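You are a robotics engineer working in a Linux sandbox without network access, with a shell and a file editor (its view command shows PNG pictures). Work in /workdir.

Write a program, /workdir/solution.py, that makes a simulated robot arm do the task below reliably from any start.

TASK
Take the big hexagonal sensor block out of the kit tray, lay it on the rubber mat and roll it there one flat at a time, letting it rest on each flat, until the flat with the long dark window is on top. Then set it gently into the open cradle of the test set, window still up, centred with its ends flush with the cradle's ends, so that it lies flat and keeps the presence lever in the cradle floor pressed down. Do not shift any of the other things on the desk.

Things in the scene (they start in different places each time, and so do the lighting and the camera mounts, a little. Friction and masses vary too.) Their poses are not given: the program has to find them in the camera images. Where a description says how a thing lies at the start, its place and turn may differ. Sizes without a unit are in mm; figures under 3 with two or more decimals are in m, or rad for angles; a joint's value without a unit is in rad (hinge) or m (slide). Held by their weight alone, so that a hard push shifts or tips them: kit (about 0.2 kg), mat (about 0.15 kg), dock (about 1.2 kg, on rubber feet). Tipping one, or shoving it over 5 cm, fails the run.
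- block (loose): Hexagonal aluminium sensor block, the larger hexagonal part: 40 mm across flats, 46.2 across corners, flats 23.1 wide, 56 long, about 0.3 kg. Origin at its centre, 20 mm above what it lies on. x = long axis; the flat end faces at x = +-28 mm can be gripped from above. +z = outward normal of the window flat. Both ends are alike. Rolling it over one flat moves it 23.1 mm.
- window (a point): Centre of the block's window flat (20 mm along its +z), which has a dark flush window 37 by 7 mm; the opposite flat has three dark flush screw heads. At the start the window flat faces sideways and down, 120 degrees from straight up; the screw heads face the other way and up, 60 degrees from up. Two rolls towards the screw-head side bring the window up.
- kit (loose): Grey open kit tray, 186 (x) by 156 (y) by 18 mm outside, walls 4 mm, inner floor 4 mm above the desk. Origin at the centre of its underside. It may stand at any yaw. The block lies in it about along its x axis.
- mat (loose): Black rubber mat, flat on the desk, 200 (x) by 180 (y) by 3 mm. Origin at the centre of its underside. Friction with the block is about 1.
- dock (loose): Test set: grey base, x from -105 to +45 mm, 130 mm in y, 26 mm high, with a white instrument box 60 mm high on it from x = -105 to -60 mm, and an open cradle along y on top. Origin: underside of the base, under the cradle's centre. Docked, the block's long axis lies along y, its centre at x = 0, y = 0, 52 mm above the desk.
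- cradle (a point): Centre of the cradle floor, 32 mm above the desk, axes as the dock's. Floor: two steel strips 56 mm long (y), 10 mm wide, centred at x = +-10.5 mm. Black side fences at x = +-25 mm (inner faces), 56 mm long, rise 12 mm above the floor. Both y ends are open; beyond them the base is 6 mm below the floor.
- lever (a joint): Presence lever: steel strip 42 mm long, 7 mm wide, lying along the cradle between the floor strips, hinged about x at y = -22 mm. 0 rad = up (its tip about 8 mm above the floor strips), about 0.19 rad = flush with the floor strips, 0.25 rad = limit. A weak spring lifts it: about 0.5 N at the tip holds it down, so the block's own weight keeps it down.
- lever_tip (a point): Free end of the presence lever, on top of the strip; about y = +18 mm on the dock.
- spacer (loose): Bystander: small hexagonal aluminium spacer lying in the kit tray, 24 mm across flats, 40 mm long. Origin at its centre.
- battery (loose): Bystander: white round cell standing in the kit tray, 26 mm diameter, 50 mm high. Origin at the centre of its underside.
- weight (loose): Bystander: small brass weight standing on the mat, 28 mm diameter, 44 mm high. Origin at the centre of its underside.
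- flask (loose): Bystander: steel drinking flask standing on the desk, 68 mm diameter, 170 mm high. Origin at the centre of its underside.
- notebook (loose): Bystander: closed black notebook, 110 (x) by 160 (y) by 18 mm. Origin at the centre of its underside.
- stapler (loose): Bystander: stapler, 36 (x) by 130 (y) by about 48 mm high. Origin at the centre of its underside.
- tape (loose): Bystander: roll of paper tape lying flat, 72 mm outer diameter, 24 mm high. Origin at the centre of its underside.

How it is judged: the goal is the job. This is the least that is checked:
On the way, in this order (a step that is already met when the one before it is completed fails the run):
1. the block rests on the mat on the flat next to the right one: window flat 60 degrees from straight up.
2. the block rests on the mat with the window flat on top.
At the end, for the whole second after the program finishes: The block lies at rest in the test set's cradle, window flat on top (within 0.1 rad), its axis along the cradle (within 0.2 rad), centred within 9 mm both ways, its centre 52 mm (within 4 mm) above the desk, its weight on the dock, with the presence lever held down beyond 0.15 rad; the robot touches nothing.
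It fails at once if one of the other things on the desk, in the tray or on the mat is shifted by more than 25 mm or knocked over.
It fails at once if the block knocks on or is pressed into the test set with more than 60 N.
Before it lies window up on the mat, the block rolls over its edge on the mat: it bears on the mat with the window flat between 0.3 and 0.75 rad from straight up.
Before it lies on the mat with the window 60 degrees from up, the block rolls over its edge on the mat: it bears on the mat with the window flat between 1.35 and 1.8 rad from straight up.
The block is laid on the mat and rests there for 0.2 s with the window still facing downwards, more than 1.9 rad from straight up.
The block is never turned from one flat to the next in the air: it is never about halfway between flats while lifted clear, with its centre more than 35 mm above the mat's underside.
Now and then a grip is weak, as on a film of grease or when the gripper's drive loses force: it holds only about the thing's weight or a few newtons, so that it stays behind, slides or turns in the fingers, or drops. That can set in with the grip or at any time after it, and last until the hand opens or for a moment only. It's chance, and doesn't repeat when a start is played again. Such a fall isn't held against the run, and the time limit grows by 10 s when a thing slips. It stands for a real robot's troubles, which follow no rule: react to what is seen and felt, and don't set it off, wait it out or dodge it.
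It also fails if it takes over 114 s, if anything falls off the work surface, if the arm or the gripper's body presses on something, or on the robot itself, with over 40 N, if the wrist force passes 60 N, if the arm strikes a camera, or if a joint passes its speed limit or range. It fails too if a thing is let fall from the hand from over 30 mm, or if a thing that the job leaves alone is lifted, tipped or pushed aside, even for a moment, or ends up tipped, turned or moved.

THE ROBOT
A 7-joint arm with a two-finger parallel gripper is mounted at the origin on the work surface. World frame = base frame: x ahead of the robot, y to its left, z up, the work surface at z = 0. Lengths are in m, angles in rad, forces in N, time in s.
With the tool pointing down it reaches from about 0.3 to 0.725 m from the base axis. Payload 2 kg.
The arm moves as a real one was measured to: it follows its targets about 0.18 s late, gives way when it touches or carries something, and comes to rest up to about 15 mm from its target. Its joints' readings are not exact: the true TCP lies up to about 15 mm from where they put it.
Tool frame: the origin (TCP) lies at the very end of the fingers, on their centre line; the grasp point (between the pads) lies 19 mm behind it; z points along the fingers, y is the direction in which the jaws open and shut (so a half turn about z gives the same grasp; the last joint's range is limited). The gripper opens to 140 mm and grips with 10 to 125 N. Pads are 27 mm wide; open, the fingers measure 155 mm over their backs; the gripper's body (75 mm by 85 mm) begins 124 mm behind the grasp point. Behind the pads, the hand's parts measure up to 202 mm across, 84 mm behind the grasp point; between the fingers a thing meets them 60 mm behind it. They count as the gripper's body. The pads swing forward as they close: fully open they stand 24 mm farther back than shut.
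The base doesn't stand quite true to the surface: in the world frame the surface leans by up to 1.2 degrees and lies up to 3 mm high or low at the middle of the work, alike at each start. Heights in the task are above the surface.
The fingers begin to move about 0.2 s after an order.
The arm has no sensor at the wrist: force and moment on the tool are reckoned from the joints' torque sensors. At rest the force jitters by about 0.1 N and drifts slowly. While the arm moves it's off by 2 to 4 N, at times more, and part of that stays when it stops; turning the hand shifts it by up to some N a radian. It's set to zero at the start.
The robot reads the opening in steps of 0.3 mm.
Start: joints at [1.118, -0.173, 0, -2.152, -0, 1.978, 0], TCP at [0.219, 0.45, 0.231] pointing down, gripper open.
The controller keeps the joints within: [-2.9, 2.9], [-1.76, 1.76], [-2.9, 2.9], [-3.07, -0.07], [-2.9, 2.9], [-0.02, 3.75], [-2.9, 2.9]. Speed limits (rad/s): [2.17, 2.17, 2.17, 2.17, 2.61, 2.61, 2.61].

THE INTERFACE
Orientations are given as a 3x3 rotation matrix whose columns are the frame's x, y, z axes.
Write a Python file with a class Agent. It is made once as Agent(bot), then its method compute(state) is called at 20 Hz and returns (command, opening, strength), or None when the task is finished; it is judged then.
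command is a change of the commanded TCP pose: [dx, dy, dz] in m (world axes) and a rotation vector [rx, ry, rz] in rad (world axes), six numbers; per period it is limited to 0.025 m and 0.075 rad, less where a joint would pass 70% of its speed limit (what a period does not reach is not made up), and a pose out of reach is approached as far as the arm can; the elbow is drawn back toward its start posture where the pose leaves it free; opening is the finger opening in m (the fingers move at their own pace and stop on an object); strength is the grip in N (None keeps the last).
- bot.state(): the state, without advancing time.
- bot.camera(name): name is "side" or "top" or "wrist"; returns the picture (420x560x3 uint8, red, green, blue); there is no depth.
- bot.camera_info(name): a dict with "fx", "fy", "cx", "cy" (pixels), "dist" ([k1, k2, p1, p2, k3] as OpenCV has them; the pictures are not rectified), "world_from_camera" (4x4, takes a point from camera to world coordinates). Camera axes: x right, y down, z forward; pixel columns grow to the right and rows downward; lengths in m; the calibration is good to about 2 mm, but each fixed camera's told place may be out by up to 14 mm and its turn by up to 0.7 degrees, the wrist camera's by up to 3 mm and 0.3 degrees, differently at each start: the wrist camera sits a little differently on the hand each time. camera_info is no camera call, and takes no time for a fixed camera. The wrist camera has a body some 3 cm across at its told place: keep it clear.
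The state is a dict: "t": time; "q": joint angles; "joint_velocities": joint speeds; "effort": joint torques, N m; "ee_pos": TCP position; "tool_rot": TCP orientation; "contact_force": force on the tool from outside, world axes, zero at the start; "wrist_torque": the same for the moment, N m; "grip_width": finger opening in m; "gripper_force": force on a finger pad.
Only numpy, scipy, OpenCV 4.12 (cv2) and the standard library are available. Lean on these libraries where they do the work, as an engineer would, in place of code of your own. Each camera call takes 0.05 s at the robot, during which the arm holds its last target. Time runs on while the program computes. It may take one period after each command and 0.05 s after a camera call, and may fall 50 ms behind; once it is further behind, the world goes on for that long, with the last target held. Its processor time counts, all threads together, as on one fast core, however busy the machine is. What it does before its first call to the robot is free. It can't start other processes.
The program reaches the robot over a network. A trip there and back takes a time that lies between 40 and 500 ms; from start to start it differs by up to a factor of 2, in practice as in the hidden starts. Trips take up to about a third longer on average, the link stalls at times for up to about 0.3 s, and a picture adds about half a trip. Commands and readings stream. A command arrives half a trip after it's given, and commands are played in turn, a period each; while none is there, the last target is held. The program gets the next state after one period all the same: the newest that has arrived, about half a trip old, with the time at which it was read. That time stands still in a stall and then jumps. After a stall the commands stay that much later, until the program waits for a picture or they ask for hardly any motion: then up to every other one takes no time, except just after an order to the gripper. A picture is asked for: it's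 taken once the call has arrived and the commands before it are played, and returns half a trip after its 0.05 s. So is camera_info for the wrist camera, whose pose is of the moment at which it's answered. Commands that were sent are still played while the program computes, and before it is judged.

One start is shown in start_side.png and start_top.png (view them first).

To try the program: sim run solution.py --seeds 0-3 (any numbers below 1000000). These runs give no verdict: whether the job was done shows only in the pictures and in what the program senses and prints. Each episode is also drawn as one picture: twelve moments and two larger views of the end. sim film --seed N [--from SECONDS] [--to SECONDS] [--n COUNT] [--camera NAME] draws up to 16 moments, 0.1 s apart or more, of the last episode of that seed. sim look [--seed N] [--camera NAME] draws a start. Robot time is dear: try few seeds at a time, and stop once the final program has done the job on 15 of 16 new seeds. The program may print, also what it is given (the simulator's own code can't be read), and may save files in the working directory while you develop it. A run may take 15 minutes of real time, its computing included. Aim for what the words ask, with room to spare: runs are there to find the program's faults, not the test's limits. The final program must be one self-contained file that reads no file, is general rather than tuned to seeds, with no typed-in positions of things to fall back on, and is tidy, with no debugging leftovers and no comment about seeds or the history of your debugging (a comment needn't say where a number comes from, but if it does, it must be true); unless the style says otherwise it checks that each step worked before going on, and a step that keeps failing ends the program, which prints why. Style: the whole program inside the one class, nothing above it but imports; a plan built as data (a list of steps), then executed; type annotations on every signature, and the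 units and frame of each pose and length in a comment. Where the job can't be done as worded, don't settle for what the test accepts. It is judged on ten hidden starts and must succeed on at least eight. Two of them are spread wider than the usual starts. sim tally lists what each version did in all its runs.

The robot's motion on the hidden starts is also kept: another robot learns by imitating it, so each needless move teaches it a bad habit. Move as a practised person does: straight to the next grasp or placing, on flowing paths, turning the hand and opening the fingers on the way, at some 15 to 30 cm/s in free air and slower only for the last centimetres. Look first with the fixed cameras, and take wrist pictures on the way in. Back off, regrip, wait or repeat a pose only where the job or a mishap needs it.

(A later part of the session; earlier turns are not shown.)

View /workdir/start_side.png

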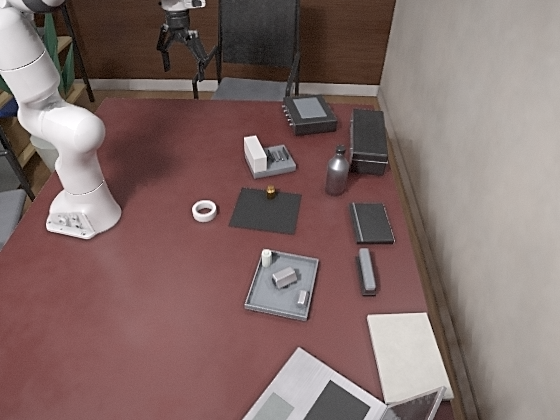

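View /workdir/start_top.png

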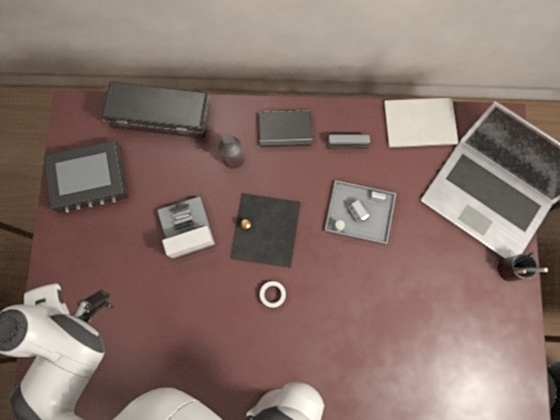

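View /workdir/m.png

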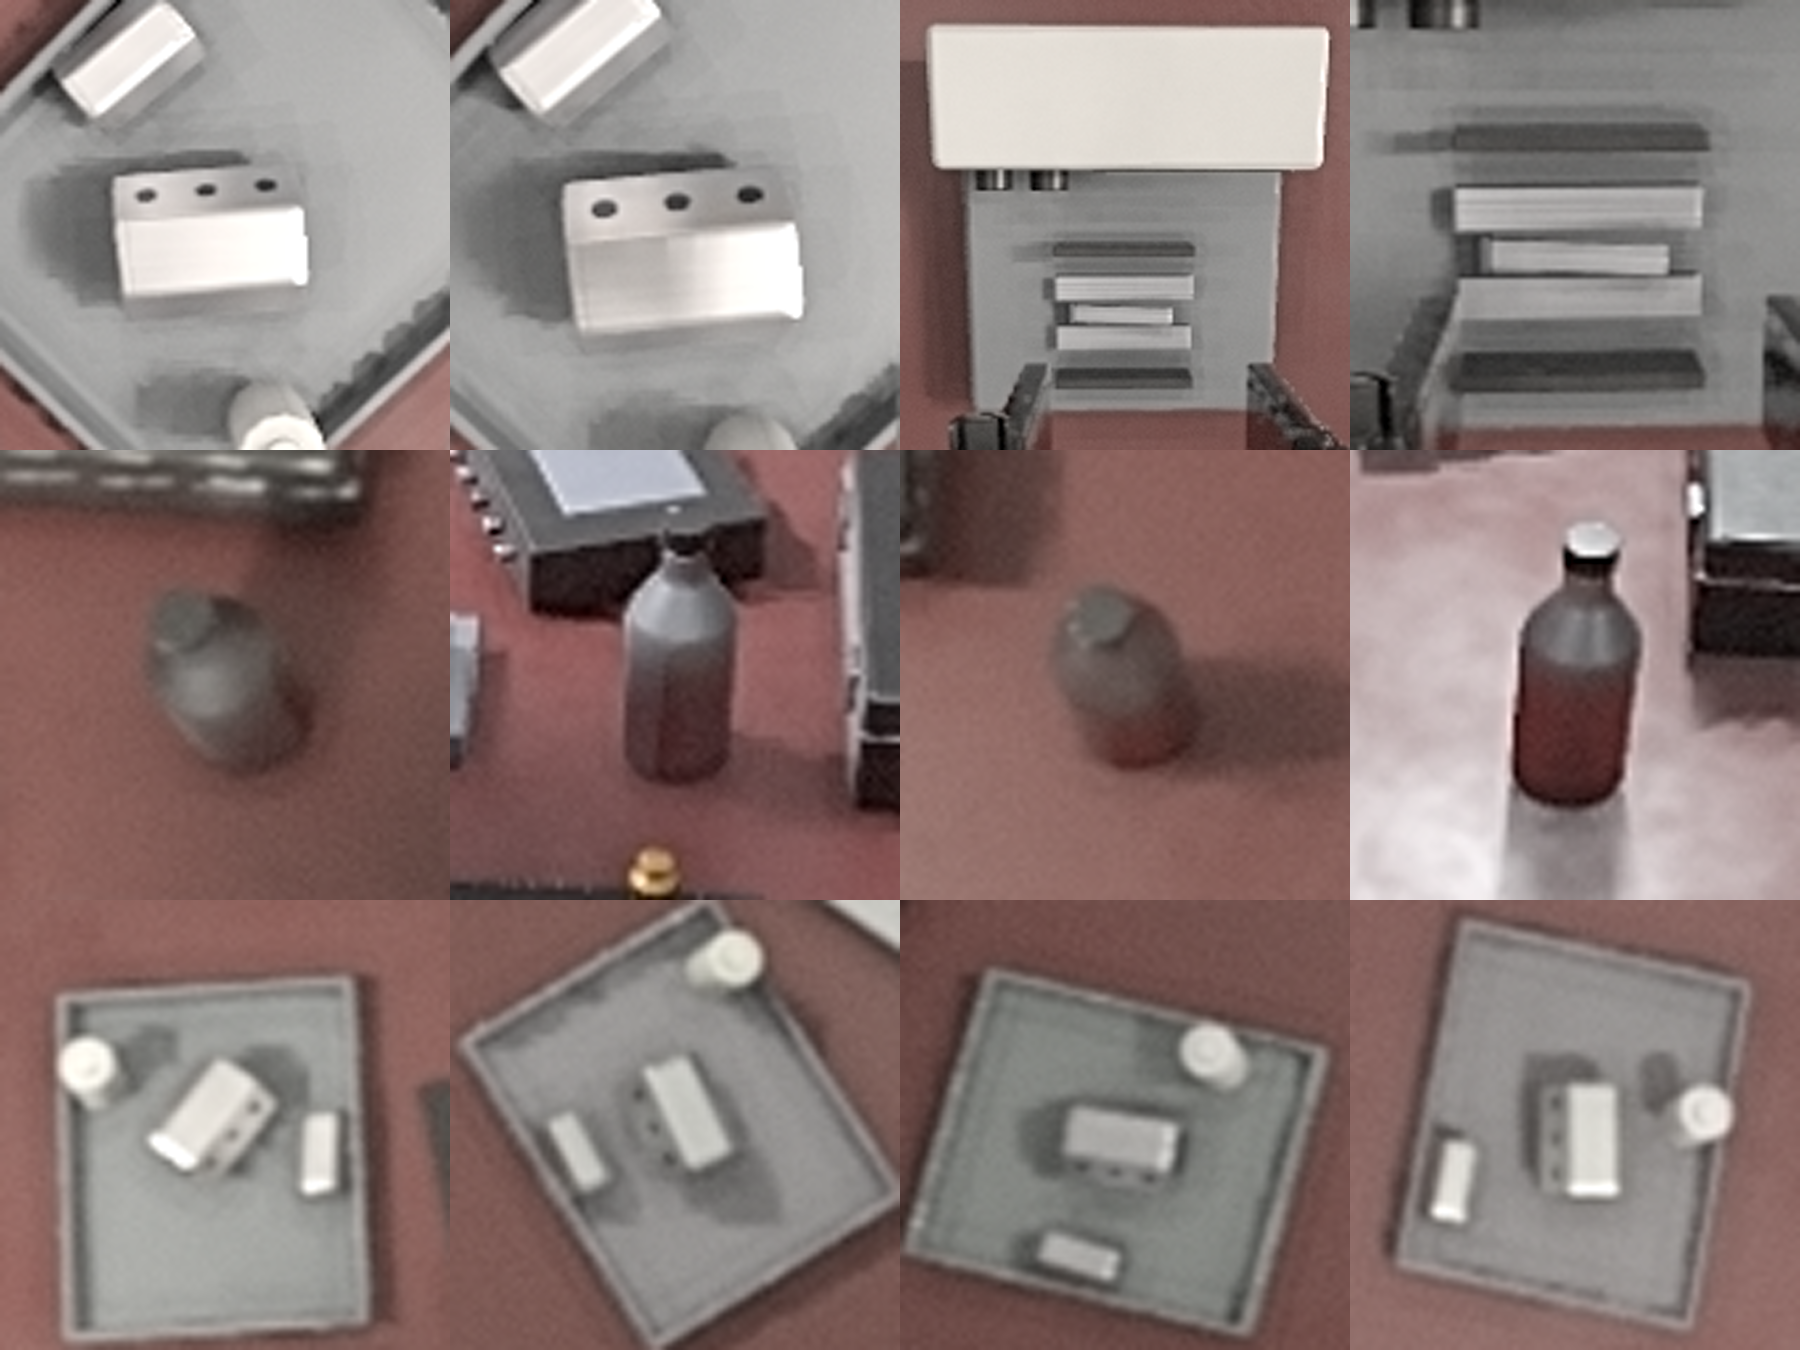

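```bash
cd /workdir; cat > solution.py <<'E'
import itertools
from collections import deque
from typing import Any, Callable, Iterator, NamedTuple, Optional, Sequence

import cv2
import numpy as np
from scipy.interpolate import BSpline
from scipy.spatial.transform import Rotation


class Agent:
    """Takes the sensor block from the tray, rolls it window up on the mat and docks it.

    Units are m, rad, N and s. A pose is the array (x, y, z, yaw, lean) in the world frame as the
    joint readings give it: a turn by yaw about the vertical, then by lean about the turned y axis.
    The hand's pose is that of the TCP, with the jaws along y and the fingers pointing along -z.
    The block's pose has its long axis along y and its window facing +z, so a block and the hand
    that grips its ends share their yaw, and rolling towards +x adds to the lean of both.
    """

    Motion = Iterator[np.ndarray]  # one TCP command per period

    class Mishap(Exception):
        """An attempt went wrong in a way that another attempt can mend."""

    class Stop(Exception):
        """The job cannot go on."""

    class Step(NamedTuple):
        """A state to bring the block to."""
        name: str
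        place: str  # what it rests on
        flats: int  # flats between the window and the top

    class View(NamedTuple):
        """An undistorted picture and where it was taken from."""
        rgb: np.ndarray
        layers: np.ndarray      # log brightness above redness
        projection: np.ndarray  # 3x4, world (m) to pixels
        eye: np.ndarray         # camera centre, world, m

    class Edge(NamedTuple):
        """A contrast expected in a picture, in its object's frame; a model stacks many."""
        points: np.ndarray   # samples along it, m
        across: np.ndarray   # unit direction across it at each sample
        normals: np.ndarray  # the two faces that meet at it; it shows if either does
        sign: Any            # +1: higher on the side `across` points to, -1: lower, 0: either
        layer: Any
        weight: Any

    # Sizes of the things, m.
    FLAT = np.pi / 3  # rad from one flat to the next
    APOTHEM, SIDE, LENGTH = 0.020, 0.0231, 0.056
    MAT_HALF, MAT_TOP = (0.100, 0.090), 0.003
    TRAY_HALF, TRAY_RIM, TRAY_FLOOR = (0.093, 0.078), 0.018, 0.004
    DOCK_TOP, CRADLE_FLOOR, BOX_TOP = 0.026, 0.032, 0.086

    # The hand's work.
    PERIOD = 0.05        # s
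    OPEN = 0.082         # m between the pads, clear of the block's ends
    GRIP = 50.0          # N
    DEPTH = 0.009        # m by which the TCP reaches past the block's axis
    CLEAR = 0.075        # m, TCP height above which it may move sideways among the small things
    LOOK = 0.115         # m, TCP height for wrist pictures
    SPEED, ACCEL = 0.28, 0.7  # m/s and m/s^2 in free air
    CREEP = 0.022        # m/s when setting down
    PRESS = 4.0          # N on the mat while rolling, on top of the block's weight
    WEIGHT = 3.0         # N, the block's
    LEVERS = np.array([1.0, 1.0, 1.0, 0.25, 0.3])  # m of path that a unit of each pose term counts as
    ATTEMPTS = 6         # actions allowed for one step

    # The arm: modified DH rows (a in m, d in m, alpha in rad) and a model of how it gives way.
    LINKS = ((0, 0.333, 0), (0, 0, -np.pi / 2), (0, 0.316, np.pi / 2), (0.0825, 0, np.pi / 2),
             (-0.0825, 0.384, -np.pi / 2), (0, 0, np.pi / 2), (0.088, 0, np.pi / 2))
    TCP_TO_FLANGE, TCP_TO_WRIST = 0.244, 0.351                 # m back along the fingers
    JOINT_STIFFNESS = np.array([40, 30, 50, 25, 35, 25, 10.0])  # N m/rad
    FLANGE_STIFFNESS = np.repeat([680.0, 22.0], 3)              # N/m and N m/rad
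    JOINT_FRICTION = np.array([0.45, 0.55, 0.5, 1.1, 0.8, 0.17, 0.6])  # N m

    BRIGHTNESS, REDNESS = 0, 1  # picture layers
    SAMPLES = 4                 # per edge

    def __init__(self, bot: Any) -> None:
        cv2.setNumThreads(1)
        self.plan = [
            self.Step("lay the block on the mat", "mat", 2),
            self.Step("roll it to the flat next to the right one", "mat", 1),
            self.Step("roll it window up", "mat", 0),
            self.Step("set it into the cradle", "cradle", 0),
        ]
        self.bot = bot
        self.models = self._build_models()
        self.random = np.random.default_rng(0)
        self.state = bot.state()

        # What is known of the scene: poses, world frame.
        self.tray = self.mat = self.dock = self.block = self.weight = self.flask = np.zeros(5)
        self.place = "tray"  # what the block rests on
        self.seen = False    # whether the wrist camera has seen the block since it last moved

        # Motion: the pose wanted of the hand, and what is commanded to get it there.
        self.target = self._hand()
        self.trail = deque([self.target] * 11, maxlen=11)
        self.sent_position = self.state["ee_pos"].copy()
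        self.sent_turn = Rotation.from_matrix(self.state["tool_rot"])
        self.trim = np.zeros(6)     # learnt offset, world, m and rad
        self.sliding = np.zeros(7)  # direction in which each joint last moved, -1 to 1
        self.lift = 0.0             # upward force asked of the arm, N
        self.applied = 0.0          # the same, ramped, N
        self.touching = False       # whether the desk, not the trim, decides where the hand is
        self.holding = False
        self.opening = self.state["grip_width"]
        self.stamp = self.state["t"]
        self.job = self._execute()

    def compute(self, state: dict) -> Optional[tuple[np.ndarray, float, float]]:
        self.state = state
        command = next(self.job, None)
        return None if command is None else (command, self.opening, self.GRIP)

    # ---------------------------------------------------------------- the plan

    def _execute(self) -> Motion:
        try:
            self._survey()
            for step in self.plan:
                yield from self._achieve(step)
                self._report(f"done: {step.name}")
        except self.Stop as reason:
            self._report(f"stopped: {reason}")

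    def _achieve(self, step: Step) -> Motion:
        """Acts on the block as it is seen to lie until it is seen in the step's state."""
        for attempt in itertools.count():
            if self.seen and (self.place, self._flats(self.block)) == (step.place, step.flats):
                return
            if attempt == self.ATTEMPTS:
                raise self.Stop(f"could not {step.name} in {attempt} attempts")
            try:
                if not self.seen:
                    yield from self._find_block()
                    if (self.place, self._flats(self.block)) == (step.place, step.flats):
                        return
                if self._flats(self.block) == step.flats and step.place == "cradle":
                    yield from self._carry_to_cradle()
                elif self._flats(self.block) != step.flats and self._can_roll(step.flats):
                    yield from self._roll(step.flats)
                else:
                    yield from self._carry_to_mat(step.flats)
            except self.Mishap as reason:
                self._report(f"mishap: {reason}")
                self.seen = False
                yield from self._let_go()

    def _report(self, text: str) -> None:
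        print(f"{self.state['t']:5.1f} s  {text}")

    # ---------------------------------------------------------------- actions on the block

    def _find_block(self) -> Motion:
        """Brings the hand over where the block is thought to be and finds it with the wrist camera."""
        self.opening = self.OPEN
        for reach in (0.04, 0.13):  # m around that place
            lost = self.place == "lost"
            above = self._grasp(self.block, 0.0)
            above[2] = self.LOOK + (0.06 if lost else 0.0)
            if lost:
                above[3] = self._reachable_yaw(above, self.target[3])
            yield from self._travel(self._shifted(above, (0.05 if lost else 0.015, 0, 0)))
            view = yield from self._wrist_view()
            if self.place == "tray":
                self._register(view)
            if self._see_block(view, reach=0.13 if lost else reach, any_yaw=lost or reach > 0.1):
                if not lost:
                    return
            else:
                self.place = "lost"
        raise self.Mishap("the block is not where it was expected")

    def _carry_to_mat(self, flats: int) -> Motion:
        yield from self._grip(0.0)
        spot = self._choose_spot(flats)
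        goal = self._grasp(spot, 0.0, spot[3])
        yield from self._carry(self._raised(goal, 0.014), self.CREEP)
        yield from self._set_down(goal[2] - 0.02)
        self.block = self._held_block(spot[4])
        self.mat[2] = self.block[2] - self.APOTHEM - self.MAT_TOP
        yield from self._release_on_mat()

    def _roll(self, flats: int) -> Motion:
        """Grips the block with the hand leaning back and tips it over its leading edge."""
        way = self._roll_way(self.block, flats)
        yield from self._grip(-way * self.FLAT / 2)
        edge = self._shifted(self.block * (1, 1, 1, 1, 0), (way * self.SIDE / 2, 0, -self.APOTHEM))
        turns = np.linspace(0, way * self.FLAT, 30)
        self.lift = -self.PRESS
        yield from self._follow(self._turned(self.target, edge, turns), speed=0.22)
        yield from self._settle()
        self.block = self._turned(self.block, edge, turns)[-1]
        yield from self._release_on_mat()

    def _release_on_mat(self) -> Motion:
        """Lets the block rest, swings the open hand to where the next grip starts, and looks."""
        yield from self._let_go()
        self.place, self.seen = "mat", False
        to_go = self._flats(self.block)
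        lean = -self._roll_way(self.block, 0) * self.FLAT / 2 if to_go else 0.0
        ready = self._raised(self._grasp(self.block, lean), 0.006)
        yield from self._follow(self._curve([self.target, self._raised((self.target + ready) / 2, 0.012), ready]))
        view = yield from self._wrist_view()
        if not self._see_block(view, reach=0.024, any_yaw=False):
            self.place = "lost"
            raise self.Mishap("the block is not between the fingers")

    def _carry_to_cradle(self) -> Motion:
        yield from self._grip(0.0)
        above = self._shifted(self.dock, (0.02, 0, 0))
        above[2:4] = self.LOOK, self._reachable_yaw(self.dock, self.dock[3])
        yield from self._carry(above)
        view = yield from self._wrist_view()
        self._see_dock(view)
        hand, held = self._hand(), self._see_held_block(view)
        seat = self._facing(self._raised(self.dock, self.CRADLE_FLOOR + self.APOTHEM), hand[3])
        if abs(held[4]) > 0.3:
            self._report("mishap: the block has turned in the fingers")
            self.block = held
            yield from self._lay_on_mat(0)
            return
        goal = self._turned(hand, held, np.array([-held[4]]))[0]
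        goal[:3] += seat[:3] - held[:3]
        goal[3] = seat[3]
        yield from self._follow(self._curve([self.target, self._raised(goal, 0.035), self._raised(goal, 0.008)]))
        yield from self._settle(0.002)
        yield from self._set_down(goal[2] - 0.012)
        self.block, self.place, self.seen = seat, "dock", False
        yield from self._let_go()
        away = self.target * (1, 1, 0, 1, 0) + (0, 0, self.LOOK, 0, 0)
        yield from self._follow(self._curve([self.target, away]))
        view = yield from self._wrist_view()
        if not self._see_block(view, reach=0.024, any_yaw=False):
            self.place = "lost"
            raise self.Mishap("the block is not in the cradle")

    # PART2
E
cat > dev/part_vision.py <<'E'
    # ---------------------------------------------------------------- seeing

    def _survey(self) -> None:
        """Finds everything roughly with the fixed cameras."""
        top, side = (self._view(self.bot.camera(name), self.bot.camera_info(name)) for name in ("top", "side"))
        self.lens = self.bot.camera_info("wrist")
        self.state = self.bot.state()
        self.mount = np.linalg.inv(self._tool()) @ self.lens["world_from_camera"]
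        self._see_desk(top, side)

    def _see_desk(self, top: View, side: View) -> None:
        middle = np.array([0.55, 0, 0, 0, 0])  # of the arm's reach
        self.weight = self._see_weight(top, middle)

        grid = self._grid(self.weight, (0.11, 0.11, 0, np.pi / 2, 0), (0.01, 0.01, 1, 0.13, 1))
        self.mat = self._require("mat", self._match(top, "mat", grid, (0.008, 0.008, 0, 0.08, 0), (0.008, 0.003)), 0.4)

        desk = self._grid(middle, (0.26, 0.56, 0, 0, 0), (0.014, 0.014, 1, 1, 1))
        desk = desk[(np.hypot(desk[:, 0], desk[:, 1]) < 0.8) & (self._distance(desk, self.mat) > 0.13)]
        grid = self._spread(self._likeliest(top, desk, white=True), 3, np.arange(0, 2 * np.pi, 0.15))
        self.dock = self._require("test set", self._match(top, "dock", grid, (0.01, 0.01, 0, 0.1, 0), (0.01, 0.003)), 0.3)

        desk = desk[self._distance(desk, self.dock) > 0.12]
        grid = self._spread(self._likeliest(top, desk, white=False), 3, np.arange(0, np.pi, 0.13))
        self.tray = self._require("tray", self._match(top, "tray", grid, (0.01, 0.01, 0, 0.1, 0), (0.01, 0.003)), 0.3)

        start = self._raised(self.tray, self.TRAY_FLOOR + self.APOTHEM)
        grid = self._grid(start, (0.045, 0.04, 0, np.pi / 2, 0), (0.004, 0.004, 1, 0.17, 1))
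        self.block, _ = self._match_block(top, grid, (0.003, 0.003, 0, 0.1, 0), (0.004, 0.003), (-2, 2))
        self.flask = self._see_flask(top, side, middle)
E
echo
```

```bash
cd /workdir; rm dev/part_vision.py; python3 - <<'E'
s=open('solution.py').read()
head=s[:s.index("    # ---------------------------------------------------------------- the plan")]
head=head.replace("from typing import Any, Callable, Iterator","from typing import Any, Iterator")
head=head.replace("# log brightness above redness","# brightness stacked above redness")
head=head.replace("""        self.place = "tray"  # what the block rests on
        self.seen = False    # whether the wrist camera has seen the block since it last moved
""","""        self.seen = False        # whether the wrist camera has seen the block since it last moved
        self.in_hand = np.eye(4)  # the held block in the hand's frame
        self.lens: dict = {}     # the wrist camera's calibration
        self.mount = np.eye(4)   # the wrist camera in the tool frame
""")
body='''    # ---------------------------------------------------------------- the plan

    def _execute(self) -> Motion:
        try:
            self._survey()
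            for step in self.plan:
                yield from self._achieve(step)
                self._report(f"done: {step.name}")
        except self.Stop as reason:
            self._report(f"stopped: {reason}")

    def _achieve(self, step: Step) -> Motion:
        """Acts on the block as it is seen to lie, until it is seen in the step's state."""
        for attempt in itertools.count():
            if not self.seen:
                yield from self._find_block()
            flats = self._flats(self.block)
            if (self._place(self.block), flats) == (step.place, step.flats):
                return
            if attempt == self.ATTEMPTS:
                raise self.Stop(f"could not {step.name} in {attempt} attempts")
            try:
                if flats == step.flats and step.place == "cradle":
                    yield from self._grip(0.0)
                    yield from self._lay_in_cradle()
                elif flats != step.flats and self._can_roll(step.flats):
                    yield from self._roll(step.flats)
                else:
                    yield from self._grip(0.0)
                    yield from self._lay_on_mat(step.flats)
            except self.Mishap as reason:
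                self._report(f"mishap: {reason}")
                yield from self._let_go()

    def _report(self, text: str) -> None:
        print(f"{self.state['t']:5.1f} s  {text}")

    # ---------------------------------------------------------------- actions on the block

    def _find_block(self) -> Motion:
        """Brings the hand over where the block is thought to be and finds it with the wrist camera."""
        self.opening = self.OPEN
        back = 0.0  # m by which to stand back for a wider view
        for _ in range(4):
            self.block = self._facing(self.block, self._reachable_yaw(self.block, self.target[3]))
            above = self._shifted(self._level(self.block, self.LOOK), (0.015 + back, 0, back))
            yield from self._follow(self._route(above))
            view = yield from self._wrist_view()
            if self._place(self.block) == "tray":
                self._see_tray(view)
            if not back and self._see_block(view, 0.033, np.pi / 2):
                return
            back = 0.0 if self._see_block(view, 0.13 + back / 2, np.pi / 2) else back + 0.07
        raise self.Stop("the block cannot be found")

    def _grip(self, lean: float) -> Motion:
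        """Closes the fingers on the block's ends, with the hand leaning by `lean`."""
        goal = self._grasp(self.block, lean)
        if self.target[2] > goal[2] + 0.04:
            over = self._raised(goal, 0.055)
            over[2] = min(over[2], self.target[2])
            yield from self._follow(self._curve([self.target, over, self._raised(goal, 0.035), goal]), speed=0.18)
        else:
            yield from self._follow(self._curve([self.target, goal]))
        yield from self._settle(0.004)
        self.opening, self.touching, self.seen = self.LENGTH - 0.02, True, False
        widths = deque([self.OPEN], maxlen=3)
        for _ in range(40):
            if (yield from self._hold()):
                widths.append(self.state["grip_width"])
            if widths[0] < self.OPEN - 0.008 and np.ptp(widths) < 0.0007:
                break
        if abs(widths[-1] - self.LENGTH) > 0.004:
            raise self.Mishap(f"the fingers stopped at {widths[-1] * 1000:.0f} mm, not on the block's ends")
        hand = self._hand()
        self.block[3] = hand[3]
        self.in_hand = np.linalg.inv(self._frames(hand)) @ self._frames(self.block)
        self.in_hand[1, 3] = 0.0
        self.holding = True

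    def _let_go(self) -> Motion:
        self.holding, self.lift = False, 0.0
        self.opening = self.OPEN
        for _ in range(30):
            yield from self._hold()
            if self.state["grip_width"] > self.LENGTH + 0.008:
                break
        self.touching = False

    def _lay_on_mat(self, flats: int) -> Motion:
        """Carries the held block to a spot on the mat from which it can be rolled."""
        goal = self._hand_for(self._choose_spot(flats))
        self.touching, self.lift = False, self.WEIGHT
        yield from self._follow(self._route(self._raised(goal, 0.014)), end_speed=self.CREEP)
        yield from self._set_down(goal[2] - 0.02)
        self.mat[2] = self.block[2] - self.APOTHEM - self.MAT_TOP
        yield from self._rest_on_mat()

    def _roll(self, flats: int) -> Motion:
        """Grips the block with the hand leaning back and tips it over its leading edge."""
        way = np.sign(self._roll_goal(flats) - self._turns(self.block))
        yield from self._grip(-way * self.FLAT / 2)
        edge = self._shifted(self._level(self.block, self.block[2]), (way * self.SIDE / 2, 0, -self.APOTHEM))
        self.lift = -self.PRESS
        yield from self._follow(self._turned(self.target, edge, np.linspace(0, way * self.FLAT, 30)), speed=0.22)
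        yield from self._settle()
        yield from self._rest_on_mat()

    def _rest_on_mat(self) -> Motion:
        """Lets the block rest, swings the open hand to where the next grip starts, and looks."""
        yield from self._let_go()
        turns = self._turns(self.block)
        self.block[4] = turns * self.FLAT
        ready = self._raised(self._grasp(self.block, np.sign(turns) * self.FLAT / 2), 0.004)
        yield from self._follow(self._curve([self.target, self._raised((self.target + ready) / 2, 0.012), ready]))
        self._see_block((yield from self._wrist_view()), 0.021, 0.3)

    def _lay_in_cradle(self) -> Motion:
        """Carries the held block over the cradle, lines the two up in one picture and sets it in."""
        above = self._shifted(self._level(self.dock, self.LOOK), (0.02, 0, 0))
        above[3] = self._reachable_yaw(self.dock, self.dock[3])
        self.touching, self.lift = False, self.WEIGHT
        yield from self._follow(self._route(above))
        view = yield from self._wrist_view()
        self._see_held_block(view)
        if abs(self.block[4]) > 0.3:
            self._report("mishap: the block has turned in the fingers")
            yield from self._lay_on_mat(0)
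            return
        self._see_dock(view)
        goal = self._hand_for(self._facing(self._seat(), self.target[3]))
        path = self._curve([self.target, self._raised(goal, 0.04), self._raised(goal, 0.025), self._raised(goal, 0.01)])
        yield from self._follow(path, speed=0.15)
        yield from self._settle(0.002)
        yield from self._set_down(goal[2] - 0.014)
        yield from self._let_go()
        yield from self._follow(self._curve([self.target, self._level(self.target, self.LOOK)]))
        self._see_block((yield from self._wrist_view()), 0.021, 0.3)

    def _set_down(self, lowest: float) -> Motion:
        """Lowers the hand until the block is felt to bear, going no lower than z = `lowest`."""
        heights, forces = deque(maxlen=4), []
        while self.target[2] > lowest:
            if not (yield from self._tick(self._raised(self.target, -self.CREEP * self.PERIOD))):
                continue
            heights.append(self.state["ee_pos"][2])
            forces.append(self.state["contact_force"][2])
            borne = np.mean(forces[-2:]) - np.median(forces[:8])
            stalled = len(forces) > 4 and heights[0] - heights[-1] < self.CREEP * self.PERIOD
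            if borne > 10 or (borne > self.WEIGHT + 1 and stalled):
                self.touching = True
                yield from self._tick(self._raised(self.target, heights[-1] - self.target[2]))
                return
            self.touching = borne > self.WEIGHT
        raise self.Mishap("the block was not felt to touch down")

    # ---------------------------------------------------------------- where things are and go

    def _turns(self, block: np.ndarray) -> int:
        """Flats by which the window is turned from the top towards +x, -3 to 2."""
        return (round(block[4] / self.FLAT) + 3) % 6 - 3

    def _flats(self, block: np.ndarray) -> int:
        return abs(self._turns(block))

    def _roll_goal(self, flats: int) -> int:
        """The nearer of the two turns that leave the window `flats` from the top."""
        return flats if self._turns(self.block) > 0 else -flats

    def _seat(self) -> np.ndarray:
        """Pose of the docked block."""
        return self._raised(self.dock, self.CRADLE_FLOOR + self.APOTHEM)

    def _margin(self, poses: np.ndarray, thing: np.ndarray, half: Sequence[float]) -> np.ndarray:
        """How far inside the rectangle of half sides `half` about `thing` each pose lies, m."""
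        local = (poses[..., :2] - thing[:2]) @ self._frames(thing)[:2, :2]
        return (half - np.abs(local)).min(axis=-1)

    def _floor(self, poses: np.ndarray) -> np.ndarray:
        """Height of what lies under each pose, m."""
        return np.select(
            [self._margin(poses, self.dock, (0.025, 0.03)) > 0,
             self._margin(poses, self._shifted(self.dock, (-0.03, 0, 0)), (0.075, 0.065)) > 0,
             self._margin(poses, self.tray, self.TRAY_HALF) > 0,
             self._margin(poses, self.mat, self.MAT_HALF) > 0],
            [self.dock[2] + self.CRADLE_FLOOR, self.dock[2] + self.DOCK_TOP,
             self.tray[2] + self.TRAY_FLOOR, self.mat[2] + self.MAT_TOP], self.mat[2])

    def _place(self, block: np.ndarray) -> str:
        seat = self._facing(self._seat(), block[3])
        if self._margin(block, seat, (0.005, 0.006)) > 0 and abs(block[3] - seat[3]) < 0.1:
            return "cradle"
        if self._margin(block, self.mat, self.MAT_HALF) > 0.02:
            return "mat"
        return "tray" if self._margin(block, self.tray, self.TRAY_HALF) > 0 else "elsewhere"

    def _grasp(self, block: np.ndarray, lean: float) -> np.ndarray:
        """Hand pose that takes the block by its ends."""
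        return self._shifted(np.append(block[:4], lean), (0, 0, -self.DEPTH))

    def _hand_for(self, block: np.ndarray) -> np.ndarray:
        """Hand pose that puts the held block at the given pose."""
        return self._pose(self._frames(block) @ np.linalg.inv(self.in_hand), block[3])

    def _reachable_yaw(self, pose: np.ndarray, wish: float) -> float:
        """Of the pose's yaw and its half turns, the nearest to `wish` that suits the last joint."""
        yaws = pose[3] + np.pi * np.arange(-3, 4)
        yaws = yaws[np.abs(yaws - np.arctan2(pose[1], pose[0])) < 2.0]
        return yaws[np.argmin(np.abs(yaws - wish))]

    def _clearance(self, hands: np.ndarray, opening: float) -> np.ndarray:
        """Gap between the hand (as balls) and the tall things (as cylinders) at each pose, m."""
        pad = opening / 2
        finger = [(0, pad, 0.012, 0.017), (0, pad + 0.008, 0.045, 0.018), (0, pad + 0.02, 0.08, 0.022),
                  (0, 0.055, 0.115, 0.028)]
        balls = np.array(finger + [(x, -y, z, r) for x, y, z, r in finger] +  # x, y, z, radius; hand frame
                         [(0, 0, 0.012, 0.025), (0, 0, 0.17, 0.055), (0, 0, 0.22, 0.05), (0, 0, 0.28, 0.06),
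                          (0, 0, 0.35, 0.07), (*self.mount[:3, 3] * (1, -1, -1), 0.025)])
        box = [(*self._shifted(self.dock, (-0.083, y, 0))[:2], self.BOX_TOP, 0.03) for y in (-0.045, 0, 0.045)]
        tall = np.array([(*self.flask[:2], 0.17, 0.04), (*self.weight[:2], 0.047, 0.014), *box])  # x, y, top, radius
        frames = self._frames(hands)
        x, y, z = np.moveaxis(frames[..., :3, :3] @ balls[:, :3].T + frames[..., :3, 3:], -2, 0)[..., None]
        beside = np.hypot(x - tall[:, 0], y - tall[:, 1]) - tall[:, 3]
        gaps = np.hypot(np.maximum(beside, 0), np.maximum(z - tall[:, 2], 0)) - balls[:, 3:]
        return gaps.min(axis=(-2, -1))

    def _roll_room(self, spots: np.ndarray, flats: int) -> np.ndarray:
        """Room to spare, m, for rolling the block from each spot to `flats` and on to window up."""
        now = self._turns(self.block)
        stops = (now, self._roll_goal(flats), 0)
        heading = np.c_[np.cos(spots[:, 3]), np.sin(spots[:, 3])]
        room = []
        for turns, lean in itertools.product((min(stops), max(stops)), (-self.FLAT / 2, self.FLAT / 2)):
            hands = np.c_[spots[:, :2] + heading * (turns - now) * self.SIDE,
                          spots[:, 2] - self.DEPTH, spots[:, 3], np.full(len(spots), lean)]
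            wrist = (self._frames(hands) @ (0, 0, self.TCP_TO_WRIST, 1))[:, :3] - (0, 0, self.LINKS[0][1])
            reach = np.linalg.norm(wrist, axis=1)
            twist = np.abs(spots[:, 3] - np.arctan2(spots[:, 1], spots[:, 0]))
            room += [self._clearance(hands, self.OPEN), self._margin(hands, self.mat, self.MAT_HALF) - 0.025,
                     0.75 - reach, reach - 0.33, (2.0 - twist) * 0.15]
        return np.min(room, axis=0)

    def _can_roll(self, flats: int) -> bool:
        return self._place(self.block) == "mat" and self._roll_room(self.block[None], flats)[0] > 0

    def _choose_spot(self, flats: int) -> np.ndarray:
        """Where to lay the block: with room to roll it, and with little turning of the hand."""
        centre = self._raised(self.mat, self.MAT_TOP + self.APOTHEM)
        centre[3:] = np.arctan2(centre[1], centre[0]), self._turns(self.block) * self.FLAT
        spots = self._grid(centre, (0.05, 0.05, 0, 1.8, 0), (0.0125, 0.0125, 1, 0.2, 1))
        room = self._roll_room(spots, flats)
        turning = np.abs(spots[:, 3] - self.target[3]) + np.abs(spots[:, 3] - self.dock[3])
        best = np.argmax(np.minimum(room, 0.035) + 0.05 * room - 0.003 * turning)
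        if room[best] < 0.005:
            raise self.Stop("there is no room to roll the block on the mat")
        return spots[best]

    def _route(self, goal: np.ndarray) -> np.ndarray:
        """The shortest of a family of arcs to `goal` that keeps the hand clear of the tall things."""
        start = self.target
        across = np.array([start[1] - goal[1], goal[0] - start[0], 0])
        across /= np.linalg.norm(across) + 0.01
        best, best_merit = None, -np.inf
        for rise, bow in itertools.product((0, 0.04, 0.1), (0, 0.07, -0.07, 0.15, -0.15)):
            def upright(end: np.ndarray) -> list[np.ndarray]:
                heights = (self.CLEAR - 0.02, self.LOOK + rise) if end[2] < self.CLEAR else ()
                return [end] + [self._level(end, z) for z in heights if z > end[2]]
            out, back = upright(start), upright(goal)
            via = (out[-1] + back[-1]) / 2
            via[:3] += across * bow
            via[2] = max(via[2], self.LOOK + rise)
            path = self._curve(out + [via] + back[::-1])
            gap = self._clearance(path, self.state["grip_width"] if self.holding else self.OPEN)
            wanted = np.minimum(0.04, np.minimum(gap[0], gap[-1]))
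            merit = 20 * min(gap.min() - wanted, 0) - np.linalg.norm(np.diff(path[:, :3], axis=0), axis=1).sum()
            if merit > best_merit:
                best, best_merit = path, merit
        return best

    # ---------------------------------------------------------------- moving

    def _curve(self, corners: Sequence[np.ndarray]) -> np.ndarray:
        """Poses along a smooth curve from the first corner to the last, rounding the others."""
        degree = min(2, len(corners) - 1)
        knots = np.r_[[0] * degree, np.linspace(0, 1, len(corners) - degree + 1), [1] * degree]
        return BSpline(knots, np.array(corners), degree)(np.linspace(0, 1, 60))

    def _follow(self, path: np.ndarray, speed: float = SPEED, end_speed: float = 0.0) -> Motion:
        """Runs along the poses, speeding up and slowing down evenly."""
        along = np.r_[0, np.cumsum(np.linalg.norm(np.diff(path, axis=0) * self.LEVERS, axis=1))]
        done = now = 0.0
        while done < along[-1]:
            braking = np.sqrt(end_speed ** 2 + self.ACCEL * (along[-1] - done))
            now = min(speed, now + self.ACCEL * self.PERIOD, braking)
            done += now * self.PERIOD
            yield from self._tick(np.array([np.interp(done, along, term) for term in path.T]))

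    def _settle(self, tolerance: float = np.inf) -> Motion:
        """Holds until the hand is nearly still and within `tolerance` (m) of its target, or 1.5 s pass."""
        for _ in range(30):
            twist = self._jacobian(self.state["ee_pos"]) @ self.state["joint_velocities"]
            error = self._twist(self._hand(), self.target)
            still = np.linalg.norm(twist[:3]) < 0.02 and np.linalg.norm(twist[3:]) < 0.1
            if still and np.linalg.norm(error[:3] * (1, 1, 0.5)) < tolerance and np.linalg.norm(error[3:]) < 0.08:
                return
            yield from self._hold()

    def _hold(self) -> Motion:
        return (yield from self._tick(self.target))

    def _tick(self, pose: np.ndarray) -> Motion:
        """Commands one period towards `pose`; returns whether a fresh state came back."""
        give = self._give(self._twist(self.target, pose))
        self.target = pose
        self.trail.append(pose)
        offset = give + self.trim
        turn = Rotation.from_rotvec(offset[3:]) * Rotation.from_matrix(self._frames(pose)[:3, :3] * (1, -1, -1))
        move, spin = pose[:3] + offset[:3] - self.sent_position, (turn * self.sent_turn.inv()).as_rotvec()
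        move *= min(1, 0.022 / (np.linalg.norm(move) + 1e-9))
        spin *= min(1, 0.07 / (np.linalg.norm(spin) + 1e-9))
        self.sent_position += move
        self.sent_turn = Rotation.from_rotvec(spin) * self.sent_turn
        stamp = self.state["t"]
        yield np.r_[move, spin]

        if self.state["t"] <= stamp:
            return False
        self._learn_trim()
        if self.holding:
            if self.state["grip_width"] < self.LENGTH - 0.005:
                raise self.Mishap("the block slipped out of the fingers")
            self.block = self._pose(self._frames(self._hand()) @ self.in_hand, self.target[3])
        return True

    def _give(self, twist: np.ndarray) -> np.ndarray:
        """How far the target must lead the hand to beat joint friction and exert the wanted lift."""
        at_tcp = self._jacobian(self.state["ee_pos"])
        at_flange = self._jacobian(self.state["ee_pos"] - self.TCP_TO_FLANGE * self.state["tool_rot"][:, 2])
        stiffness = np.diag(self.JOINT_STIFFNESS) + at_flange.T * self.FLANGE_STIFFNESS @ at_flange
        self.sliding = np.clip(self.sliding + np.clip(np.linalg.pinv(at_tcp) @ twist / 0.004, -0.35, 0.35), -1, 1)
        self.applied += np.clip(self.lift - self.applied, -1, 1)
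        return at_tcp @ np.linalg.solve(stiffness, self.JOINT_FRICTION * self.sliding + at_tcp[2] * self.applied)

    def _learn_trim(self) -> None:
        """Integrates the hand's distance from where its targets were a lag ago."""
        hand, then = self._hand(), np.array(self.trail)[:7]
        nearest = then[np.argmin(np.linalg.norm((then - hand) * self.LEVERS, axis=1))]
        error = self._twist(hand, nearest)
        pace = np.linalg.norm((self.trail[-1] - self.trail[0]) * self.LEVERS) / (len(self.trail) * self.PERIOD)
        calm = 1 / (1 + (pace / 0.12) ** 2)
        change = 0.09 * calm * error - 0.05 * (1 - calm) * self.trim
        if self.touching:
            change[:3] = 0
        limit = np.repeat([0.015, 0.05], 3)
        self.trim = np.clip(self.trim + change, -limit, limit)

    def _jacobian(self, point: np.ndarray) -> np.ndarray:
        """6x7, joint speeds to the world twist of the hand at `point` (world, m)."""
        frame, axes, origins = np.eye(4), [], []
        for (a, d, alpha), angle in zip(self.LINKS, self.state["q"]):
            c, s, ca, sa = np.cos(angle), np.sin(angle), np.cos(alpha), np.sin(alpha)
            frame = frame @ [[c, -s, 0, a], [s * ca, c * ca, -sa, -d * sa], [s * sa, c * sa, ca, d * ca], [0, 0, 0, 1]]
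            axes.append(frame[:3, 2])
            origins.append(frame[:3, 3])
        return np.c_[np.cross(axes, point - np.array(origins)), axes].T

    # ---------------------------------------------------------------- poses

    def _frames(self, poses: np.ndarray) -> np.ndarray:
        """4x4 world-from-local matrices of any array of poses."""
        x, y, z, yaw, lean = np.moveaxis(poses, -1, 0)
        cy, sy, cl, sl, o = np.cos(yaw), np.sin(yaw), np.cos(lean), np.sin(lean), np.zeros_like(x)
        rows = np.array([[cy * cl, -sy, cy * sl, x], [sy * cl, cy, sy * sl, y], [-sl, o, cl, z], [o, o, o, o + 1]])
        return np.moveaxis(rows, (0, 1), (-2, -1))

    def _pose(self, frame: np.ndarray, near_yaw: float) -> np.ndarray:
        """Pose of a 4x4 frame, with the yaw unwrapped to lie near `near_yaw`."""
        yaw = near_yaw + (np.arctan2(-frame[0, 1], frame[1, 1]) - near_yaw + np.pi) % (2 * np.pi) - np.pi
        return np.r_[frame[:3, 3], yaw, np.arctan2(-frame[2, 0], frame[2, 2])]

    def _tool(self) -> np.ndarray:
        """4x4 world-from-tool matrix as the robot reads it."""
        return np.r_[np.c_[self.state["tool_rot"], self.state["ee_pos"]], [[0, 0, 0, 1]]]

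    def _hand(self) -> np.ndarray:
        x, y, _ = self.state["ee_pos"]
        return self._pose(self._tool() * (1, -1, -1, 1), np.arctan2(y, x))

    def _twist(self, start: np.ndarray, end: np.ndarray) -> np.ndarray:
        """Shift (m) and rotation vector (rad) from one pose to another, world axes."""
        turn = self._frames(end)[:3, :3] @ self._frames(start)[:3, :3].T
        return np.r_[end[:3] - start[:3], Rotation.from_matrix(turn).as_rotvec()]

    def _shifted(self, pose: np.ndarray, offset: Sequence[float]) -> np.ndarray:
        """The pose moved by `offset` (m) along its own axes."""
        return np.r_[(self._frames(pose) @ (*offset, 1))[:3], pose[3:]]

    def _raised(self, pose: np.ndarray, height: float) -> np.ndarray:
        return pose + (0, 0, height, 0, 0)

    def _level(self, pose: np.ndarray, z: float) -> np.ndarray:
        """The pose without its lean, at world height `z`."""
        return np.array([pose[0], pose[1], z, pose[3], 0.0])

    def _facing(self, block: np.ndarray, yaw: float) -> np.ndarray:
        """The same block pose, told with the half turn of yaw that is nearest to `yaw`."""
        halves = round((yaw - block[3]) / np.pi)
        return np.r_[block[:3], block[3] + halves * np.pi, -block[4] if halves % 2 else block[4]]

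    def _turned(self, pose: np.ndarray, pivot: np.ndarray, angles: np.ndarray) -> np.ndarray:
        """The pose swung about the y axis of `pivot` by each of the angles."""
        local = np.linalg.inv(self._frames(pivot)) @ self._frames(pose)
        return np.array([self._pose(self._frames(pivot + (0, 0, 0, 0, a)) @ local, pose[3]) for a in angles])

    def _grid(self, centre: np.ndarray, reach: Sequence[float], step: Sequence[float]) -> np.ndarray:
        """All poses within `reach` of `centre`, `step` apart in each term."""
        axes = [s * np.arange(-round(r / s), round(r / s) + 1) for r, s in zip(reach, step)]
        return centre + np.stack(np.meshgrid(*axes), axis=-1).reshape(-1, 5)

    def _varied(self, poses: np.ndarray, term: int, values: Sequence[float]) -> np.ndarray:
        """Every pose with each of the values for one of its terms."""
        varied = np.repeat(poses, len(values), axis=0)
        varied[:, term] = np.tile(values, len(poses))
        return varied

    # ---------------------------------------------------------------- seeing things

    def _survey(self) -> None:
        """Finds everything roughly with the fixed cameras."""
        top, side = (self._view(self.bot.camera(name), self.bot.camera_info(name)) for name in ("top", "side"))
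        self.lens = self.bot.camera_info("wrist")
        self.state = self.bot.state()
        self.mount = np.linalg.inv(self._tool()) @ self.lens["world_from_camera"]
        self._see_desk(top, side)

    def _see_desk(self, top: View, side: View) -> None:
        middle = np.array([0.56, 0, 0, 0, 0])  # of the space within the arm's reach
        cells = self._grid(self._raised(middle, 0.03), (0.26, 0.5, 0, 0, 0), (0.004, 0.004, 1, 1, 1))
        brass = self._sample(top, cv2.blur(top.rgb[..., 1] - top.rgb[..., 2], (5, 5)), cells)
        near = np.linalg.norm(cells - cells[np.argmax(brass)], axis=1) < 0.03
        self.weight = cells[near & (brass > 0.7 * brass.max())].mean(axis=0) * (1, 1, 0, 0, 0)

        rough = (0.01, 0.01, 0, 0.1, 0)
        grid = self._grid(self.weight, (0.11, 0.11, 0, np.pi / 2, 0), (0.013, 0.013, 1, 0.16, 1))
        self.mat = self._require(top, "mat", grid, rough, (0.01, 0.004))

        cells = self._grid(middle, (0.26, 0.56, 0, 0, 0), (0.015, 0.015, 1, 1, 1))
        redness = self._sample(top, cv2.blur(np.vsplit(top.layers, 2)[self.REDNESS], (13, 13)), cells)
        cells = cells[(redness < 0.6 * np.median(redness)) & (np.hypot(cells[:, 0], cells[:, 1]) < 0.78)
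                      & (self._margin(cells, self.mat, self.MAT_HALF) < -0.02)]
        self.dock = self._require(top, "dock", self._varied(cells, 3, np.arange(-np.pi, np.pi, 0.17)), rough, (0.011, 0.004))
        cells = cells[np.linalg.norm((cells - self.dock)[:, :2], axis=1) > 0.11]
        self.tray = self._require(top, "tray", self._varied(cells, 3, np.arange(0, np.pi, 0.17)), rough, (0.011, 0.003))

        grid = self._grid(self._raised(self.tray, self.TRAY_FLOOR + self.APOTHEM),
                          (0.04, 0.04, 0, np.pi / 2, 0), (0.004, 0.004, 1, 0.2, 1))
        self.block, _ = self._match_block(top, grid, (0.003, 0.003, 0, 0.1, 0), (0.0035, 0.0028), (-2, 2))

        # The flask is sought in both pictures at once; the mat ties the two together.
        grid = self._grid(self.mat, (0.05, 0.05, 0, 0, 0), (0.01, 0.01, 1, 1, 1))
        skew = (self._match(side, "mat", grid, rough, (0.01, 0.004))[0] - self.mat) * (1, 1, 0, 0, 0)
        cells = self._grid(middle + (0.08, 0, 0, 0, 0), (0.33, 0.55, 0, 0, 0), (0.007, 0.007, 1, 1, 1))
        from_top = self._score(top, "flask from above", cells, 0.008)
        cells = cells[np.argsort(-from_top)[:400]]
        cells = (cells[:, None] + self._grid(np.zeros(5), (0.004, 0.004, 0, 0, 0), (0.004, 0.004, 1, 1, 1))).reshape(-1, 5)
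        cells[:, 3] = np.arctan2(cells[:, 1] - side.eye[1], cells[:, 0] - side.eye[0])
        both = self._score(top, "flask from above", cells, 0.008) + self._score(side, "flask", cells + skew, 0.005)
        self.flask = cells[np.argmax(both)]

    def _wrist_view(self) -> Motion:
        """Takes a wrist picture once the hand is nearly still, and returns the View."""
        yield from self._settle()
        rgb = self.bot.camera("wrist")
        self.state = self.bot.state()
        self.trail.extend([self.target] * len(self.trail))
        return self._view(rgb, {**self.lens, "world_from_camera": self._tool() @ self.mount})

    def _see_tray(self, view: View) -> None:
        """Finds the tray from close by, and moves all that the top camera saw by the same amount."""
        grid = self._grid(self.tray, (0.04, 0.04, 0.02, 0.04, 0), (0.005, 0.005, 0.01, 0.04, 1))
        tray, score = self._match(view, "tray", grid, (0.003, 0.003, 0.005, 0.02, 0), (0.004, 0.001))
        if score > 0.1:
            shift = (tray - self.tray) * (1, 1, 1, 0, 0)
            self.mat, self.dock, self.block, self.weight, self.flask = (
                pose + shift for pose in (self.mat, self.dock, self.block, self.weight, self.flask))
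            self.tray = tray

    def _see_block(self, view: View, reach: float, turn: float) -> bool:
        """Looks for the resting block within `reach` (m) and `turn` (rad) of its expected pose."""
        step = 0.003 if reach < 0.05 else 0.005
        grid = self._grid(self._level(self.block, 0), (reach, reach, 0, turn, 0), (step, step, 1, 35 * step, 1))
        grid[:, 2] = self._floor(grid) + self.APOTHEM
        block, score = self._match_block(view, grid, (0.002, 0.002, 0.0015, 0.04, 0), (0.75 * step, 0.0009), range(-3, 3))
        self.seen = score > 0.1
        if self.seen:
            self.block = self._facing(block, self._reachable_yaw(block, self.target[3]))
        return self.seen

    def _see_held_block(self, view: View) -> None:
        """Measures how the block sits between the fingers."""
        grid = self._grid(self.block * (1, 1, 1, 1, 0), (0.012, 0.012, 0.018, 0, 0.5), (0.003, 0.003, 0.006, 1, 0.25))
        block, score = self._match_block(view, grid, (0.002, 0.002, 0.003, 0.01, 0.08), (0.0022, 0.0007), range(-3, 3))
        if score < 0.1:
            raise self.Mishap("the block is not seen in the hand")
        self.in_hand = np.linalg.inv(self._tool() * (1, -1, -1, 1)) @ self._frames(block)
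        self.block = block

    def _see_dock(self, view: View) -> None:
        """Finds the test set from close by, then its cradle more exactly."""
        grid = self._grid(self.dock, (0.04, 0.04, 0.02, 0.06, 0), (0.005, 0.005, 0.01, 0.06, 1))
        dock = self._require(view, "dock", grid, (0.003, 0.003, 0.005, 0.03, 0), (0.004, 0.001))
        self.dock, _ = self._match(view, "cradle", dock[None], (0.0012, 0.0012, 0, 0, 0), (0.002, 0.001))

    # ---------------------------------------------------------------- matching models to pictures

    def _view(self, rgb: np.ndarray, info: dict) -> View:
        lens = np.array([[info["fx"], 0, info["cx"]], [0, info["fy"], info["cy"]], [0, 0, 1]])
        rgb = cv2.undistort(rgb, lens, np.asarray(info["dist"])).astype(np.float32)
        red, green, blue = cv2.split(rgb)
        layers = np.vstack([(red + green + blue) / 384, (2 * red - green - blue) / 200])
        pose = np.asarray(info["world_from_camera"])
        return self.View(rgb, layers, lens @ np.linalg.inv(pose)[:3], pose[:3, 3])

    def _sample(self, view: View, image: np.ndarray, poses: np.ndarray) -> np.ndarray:
        """The image's value where each pose's origin shows."""
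        u, v, w = view.projection[:, :3] @ poses[:, :3].T + view.projection[:, 3:]
        return map_coordinates(image, [v / w, u / w], order=1, mode="nearest")

    def _score(self, view: View, name: str, poses: np.ndarray, gap: float) -> np.ndarray:
        """How well each pose fits, up to 1: the contrasts `gap` (m) either side of the model's edges."""
        model, rows = self.models[name], view.rgb.shape[0]
        points = np.array([model.points + gap * model.across, model.points - gap * model.across])
        shape = points.shape[:-1]
        points = np.c_[points.reshape(-1, 3), np.ones(np.prod(shape))].T.astype(np.float32)
        layer = np.broadcast_to(model.layer[:, None] * rows, shape).ravel().astype(np.float32)
        scores = []
        for frames in np.array_split(self._frames(poses), len(poses) // 1000 + 1):
            u, v, w = np.moveaxis((view.projection @ frames).astype(np.float32) @ points, 1, 0)
            values = cv2.remap(view.layers, u / w, np.clip(v / w, 0, rows - 1) + layer, cv2.INTER_LINEAR,
                               borderMode=cv2.BORDER_REPLICATE).reshape(-1, *shape)
            step = values[:, 0] - values[:, 1]
            step = np.einsum("pes->pe", step / (np.abs(step) + 0.15)) / self.SAMPLES
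            evidence = np.where(model.sign == 0, np.abs(step), step * model.sign) - 0.15
            to_eye = np.einsum("pij,pi->pj", frames[:, :3, :3], view.eye - frames[:, :3, 3])
            to_eye /= np.linalg.norm(to_eye, axis=1, keepdims=True)
            facing = np.maximum(to_eye @ model.normals[:, 0].T, to_eye @ model.normals[:, 1].T)
            scores.append(evidence * np.clip(facing / 0.35, 0, 1) @ model.weight / model.weight.sum())
        return np.concatenate(scores)

    def _match(self, view: View, name: str, poses: np.ndarray, spread: Sequence[float],
               gaps: tuple[float, float]) -> tuple[np.ndarray, float]:
        """Best pose and its score: the best few of `poses` are jittered ever more finely, and thinned."""
        scores = self._score(view, name, poses, gaps[0])
        poses = poses[np.argsort(-scores)[:16]]
        for stage, gap in enumerate(np.geomspace(*gaps, 12)):
            count = max(30, 150 // len(poses))
            jitter = self.random.normal(size=(len(poses), count, 5)) * spread * 0.8 ** stage
            jitter[:, 0] = 0
            tried = poses[:, None] + jitter
            scores = self._score(view, name, tried.reshape(-1, 5), gap).reshape(len(poses), count)
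            poses, scores = tried[np.arange(len(poses)), scores.argmax(axis=1)], scores.max(axis=1)
            poses = poses[np.argsort(-scores)[:max(1, 2 * len(poses) // 3)]]
        return poses[0], scores.max()

    def _require(self, view: View, name: str, poses: np.ndarray, spread: Sequence[float],
                 gaps: tuple[float, float]) -> np.ndarray:
        pose, score = self._match(view, name, poses, spread, gaps)
        if score < 0.1:
            raise self.Stop(f"the {name} cannot be found")
        return pose

    def _match_block(self, view: View, poses: np.ndarray, spread: Sequence[float], gaps: tuple[float, float],
                     turns: Sequence[int]) -> tuple[np.ndarray, float]:
        """Finds the block's shape first, then lets its window and screws tell which flat is up."""
        poses = poses[np.argsort(-self._score(view, "block shape", poses, gaps[0]))[:200]]
        turned = np.concatenate([poses + (0, 0, 0, 0, k * self.FLAT) for k in turns])
        return self._match(view, "block", turned, spread, gaps)

    # ---------------------------------------------------------------- models of the things

    def _line(self, start: Sequence[float], end: Sequence[float], across: Sequence[float], sign: int = 0,
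              layer: int = BRIGHTNESS, weight: float = 1.0, normals: Sequence = ((0, 0, 1),) * 2) -> Edge:
        share = (np.arange(self.SAMPLES)[:, None] + 0.5) / self.SAMPLES
        points = (1 - share) * start + share * end
        return self.Edge(points, np.tile(across, (self.SAMPLES, 1)), np.array(normals), sign, layer, weight)

    def _rectangle(self, centre: Sequence[float], half: Sequence[float], pieces: int = 1, **kind: Any) -> list[Edge]:
        """A level rectangle's sides, each cut into pieces; `across` points outwards."""
        sides = []
        for out in np.array([(1, 0, 0), (0, 1, 0), (-1, 0, 0), (0, -1, 0)]):
            middle, along = centre + out * (*half, 0), np.cross((0, 0, 1), out) * (*half, 0)
            cuts = np.linspace(middle - along, middle + along, pieces + 1)
            sides += [self._line(a, b, out, **kind) for a, b in zip(cuts, cuts[1:])]
        return sides

    def _arc(self, z: float, radius: float, start: float, end: float, **kind: Any) -> Edge:
        """Part of a level circle about the z axis, between two bearings; `across` points outwards."""
        bearings = start + (end - start) * (np.arange(self.SAMPLES) + 0.5) / self.SAMPLES
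        out = np.c_[np.cos(bearings), np.sin(bearings), 0 * bearings]
        return self._line((0, 0, z), (0, 0, z), (0, 0, 0), **kind)._replace(points=radius * out + (0, 0, z), across=out)

    def _block_edges(self) -> tuple[list[Edge], list[Edge]]:
        """The edges of the block's shape, and those of its window and screw heads."""
        shape = []
        end = np.array([0, self.LENGTH / 2 - 0.0003, 0])
        for flat in np.arange(6) * self.FLAT:
            normal, corner, previous, following = (
                np.array([np.sin(a), 0, np.cos(a)]) for a in flat + self.FLAT * np.array([0, 0.5, -0.5, 1]))
            a, b = self.SIDE * previous, self.SIDE * corner
            across = (0.3, 0, 0) * np.sign(corner) + corner * (0, 0, 0)
            shape.append(self._line(b - end, b + end, (1, 0, 0), weight=1.5, normals=(normal, following)))
            shape += [self._line(a + way * end, b + way * end, (0, 1, 0), normals=(normal, normal), weight=0.7)
                      for way in (-1, 1)]
        marks = self._rectangle((0, 0, self.APOTHEM), (0.0035, 0.0185), sign=1, weight=1.5)
        for y in (-0.018, 0, 0.018):
            head = self._arc(-self.APOTHEM, 0.003, -np.pi / 4, 7 * np.pi / 4, sign=1, weight=2.0, normals=((0, 0, -1),) * 2)
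            marks.append(head._replace(points=head.points + (0, y, 0)))
        return shape, marks

    def _build_models(self) -> dict[str, Edge]:
        """Each thing's edges in its own frame, stacked."""
        grey = {"sign": 1, "layer": self.REDNESS}  # the desk around it is redder
        shape, marks = self._block_edges()
        inner = np.subtract(self.TRAY_HALF, 0.004)
        box = (-0.0825, 0, self.BOX_TOP), (0.0222, 0.0647)
        cradle = [edge for x in (-0.0105, 0.0105)
                  for edge in self._rectangle((x, 0, self.CRADLE_FLOOR), (0.005, 0.028), sign=-1)]
        quarters = np.arange(4) * np.pi / 2
        models = {
            "block shape": shape,
            "block": shape + marks,
            "mat": self._rectangle((0, 0, self.MAT_TOP), self.MAT_HALF, **grey)
            + self._rectangle((0, 0, self.MAT_TOP), self.MAT_HALF, sign=1, weight=0.5),
            "tray": self._rectangle((0, 0, self.TRAY_RIM), self.TRAY_HALF, 2, **grey)
            + self._rectangle((0, 0, self.TRAY_RIM), self.TRAY_HALF, 2, weight=0.7)
            + self._rectangle((0, 0, self.TRAY_RIM), inner, 2, weight=0.5),
            "dock": self._rectangle(*box, sign=-1, weight=2.0)
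            + self._rectangle((-0.0075, 0, self.DOCK_TOP), (0.0525, 0.065), **grey)
            + [edge._replace(weight=0.3) for edge in cradle],
            "cradle": cradle,
            "flask from above": [self._arc(0.125, 0.032, a, a + np.pi / 2, **grey) for a in quarters],
            "flask": [self._line((0, y, low), (0, y, low + 0.055), (0, 1, 0)) for y in (-0.034, 0.034) for low in (0, 0.055)]
            + [self._arc(0.002, 0.034, a, a + np.pi / 2) for a in quarters[1:3]],
        }
        return {name: self.Edge(*map(np.array, zip(*edges))) for name, edges in models.items()}
'''
head=head.replace("from scipy.interpolate import BSpline\n","from scipy.interpolate import BSpline\nfrom scipy.ndimage import map_coordinates\n").replace("        self.stamp = self.state[\"t\"]\n","")
open('solution.py','w').write(head+body)
E
```

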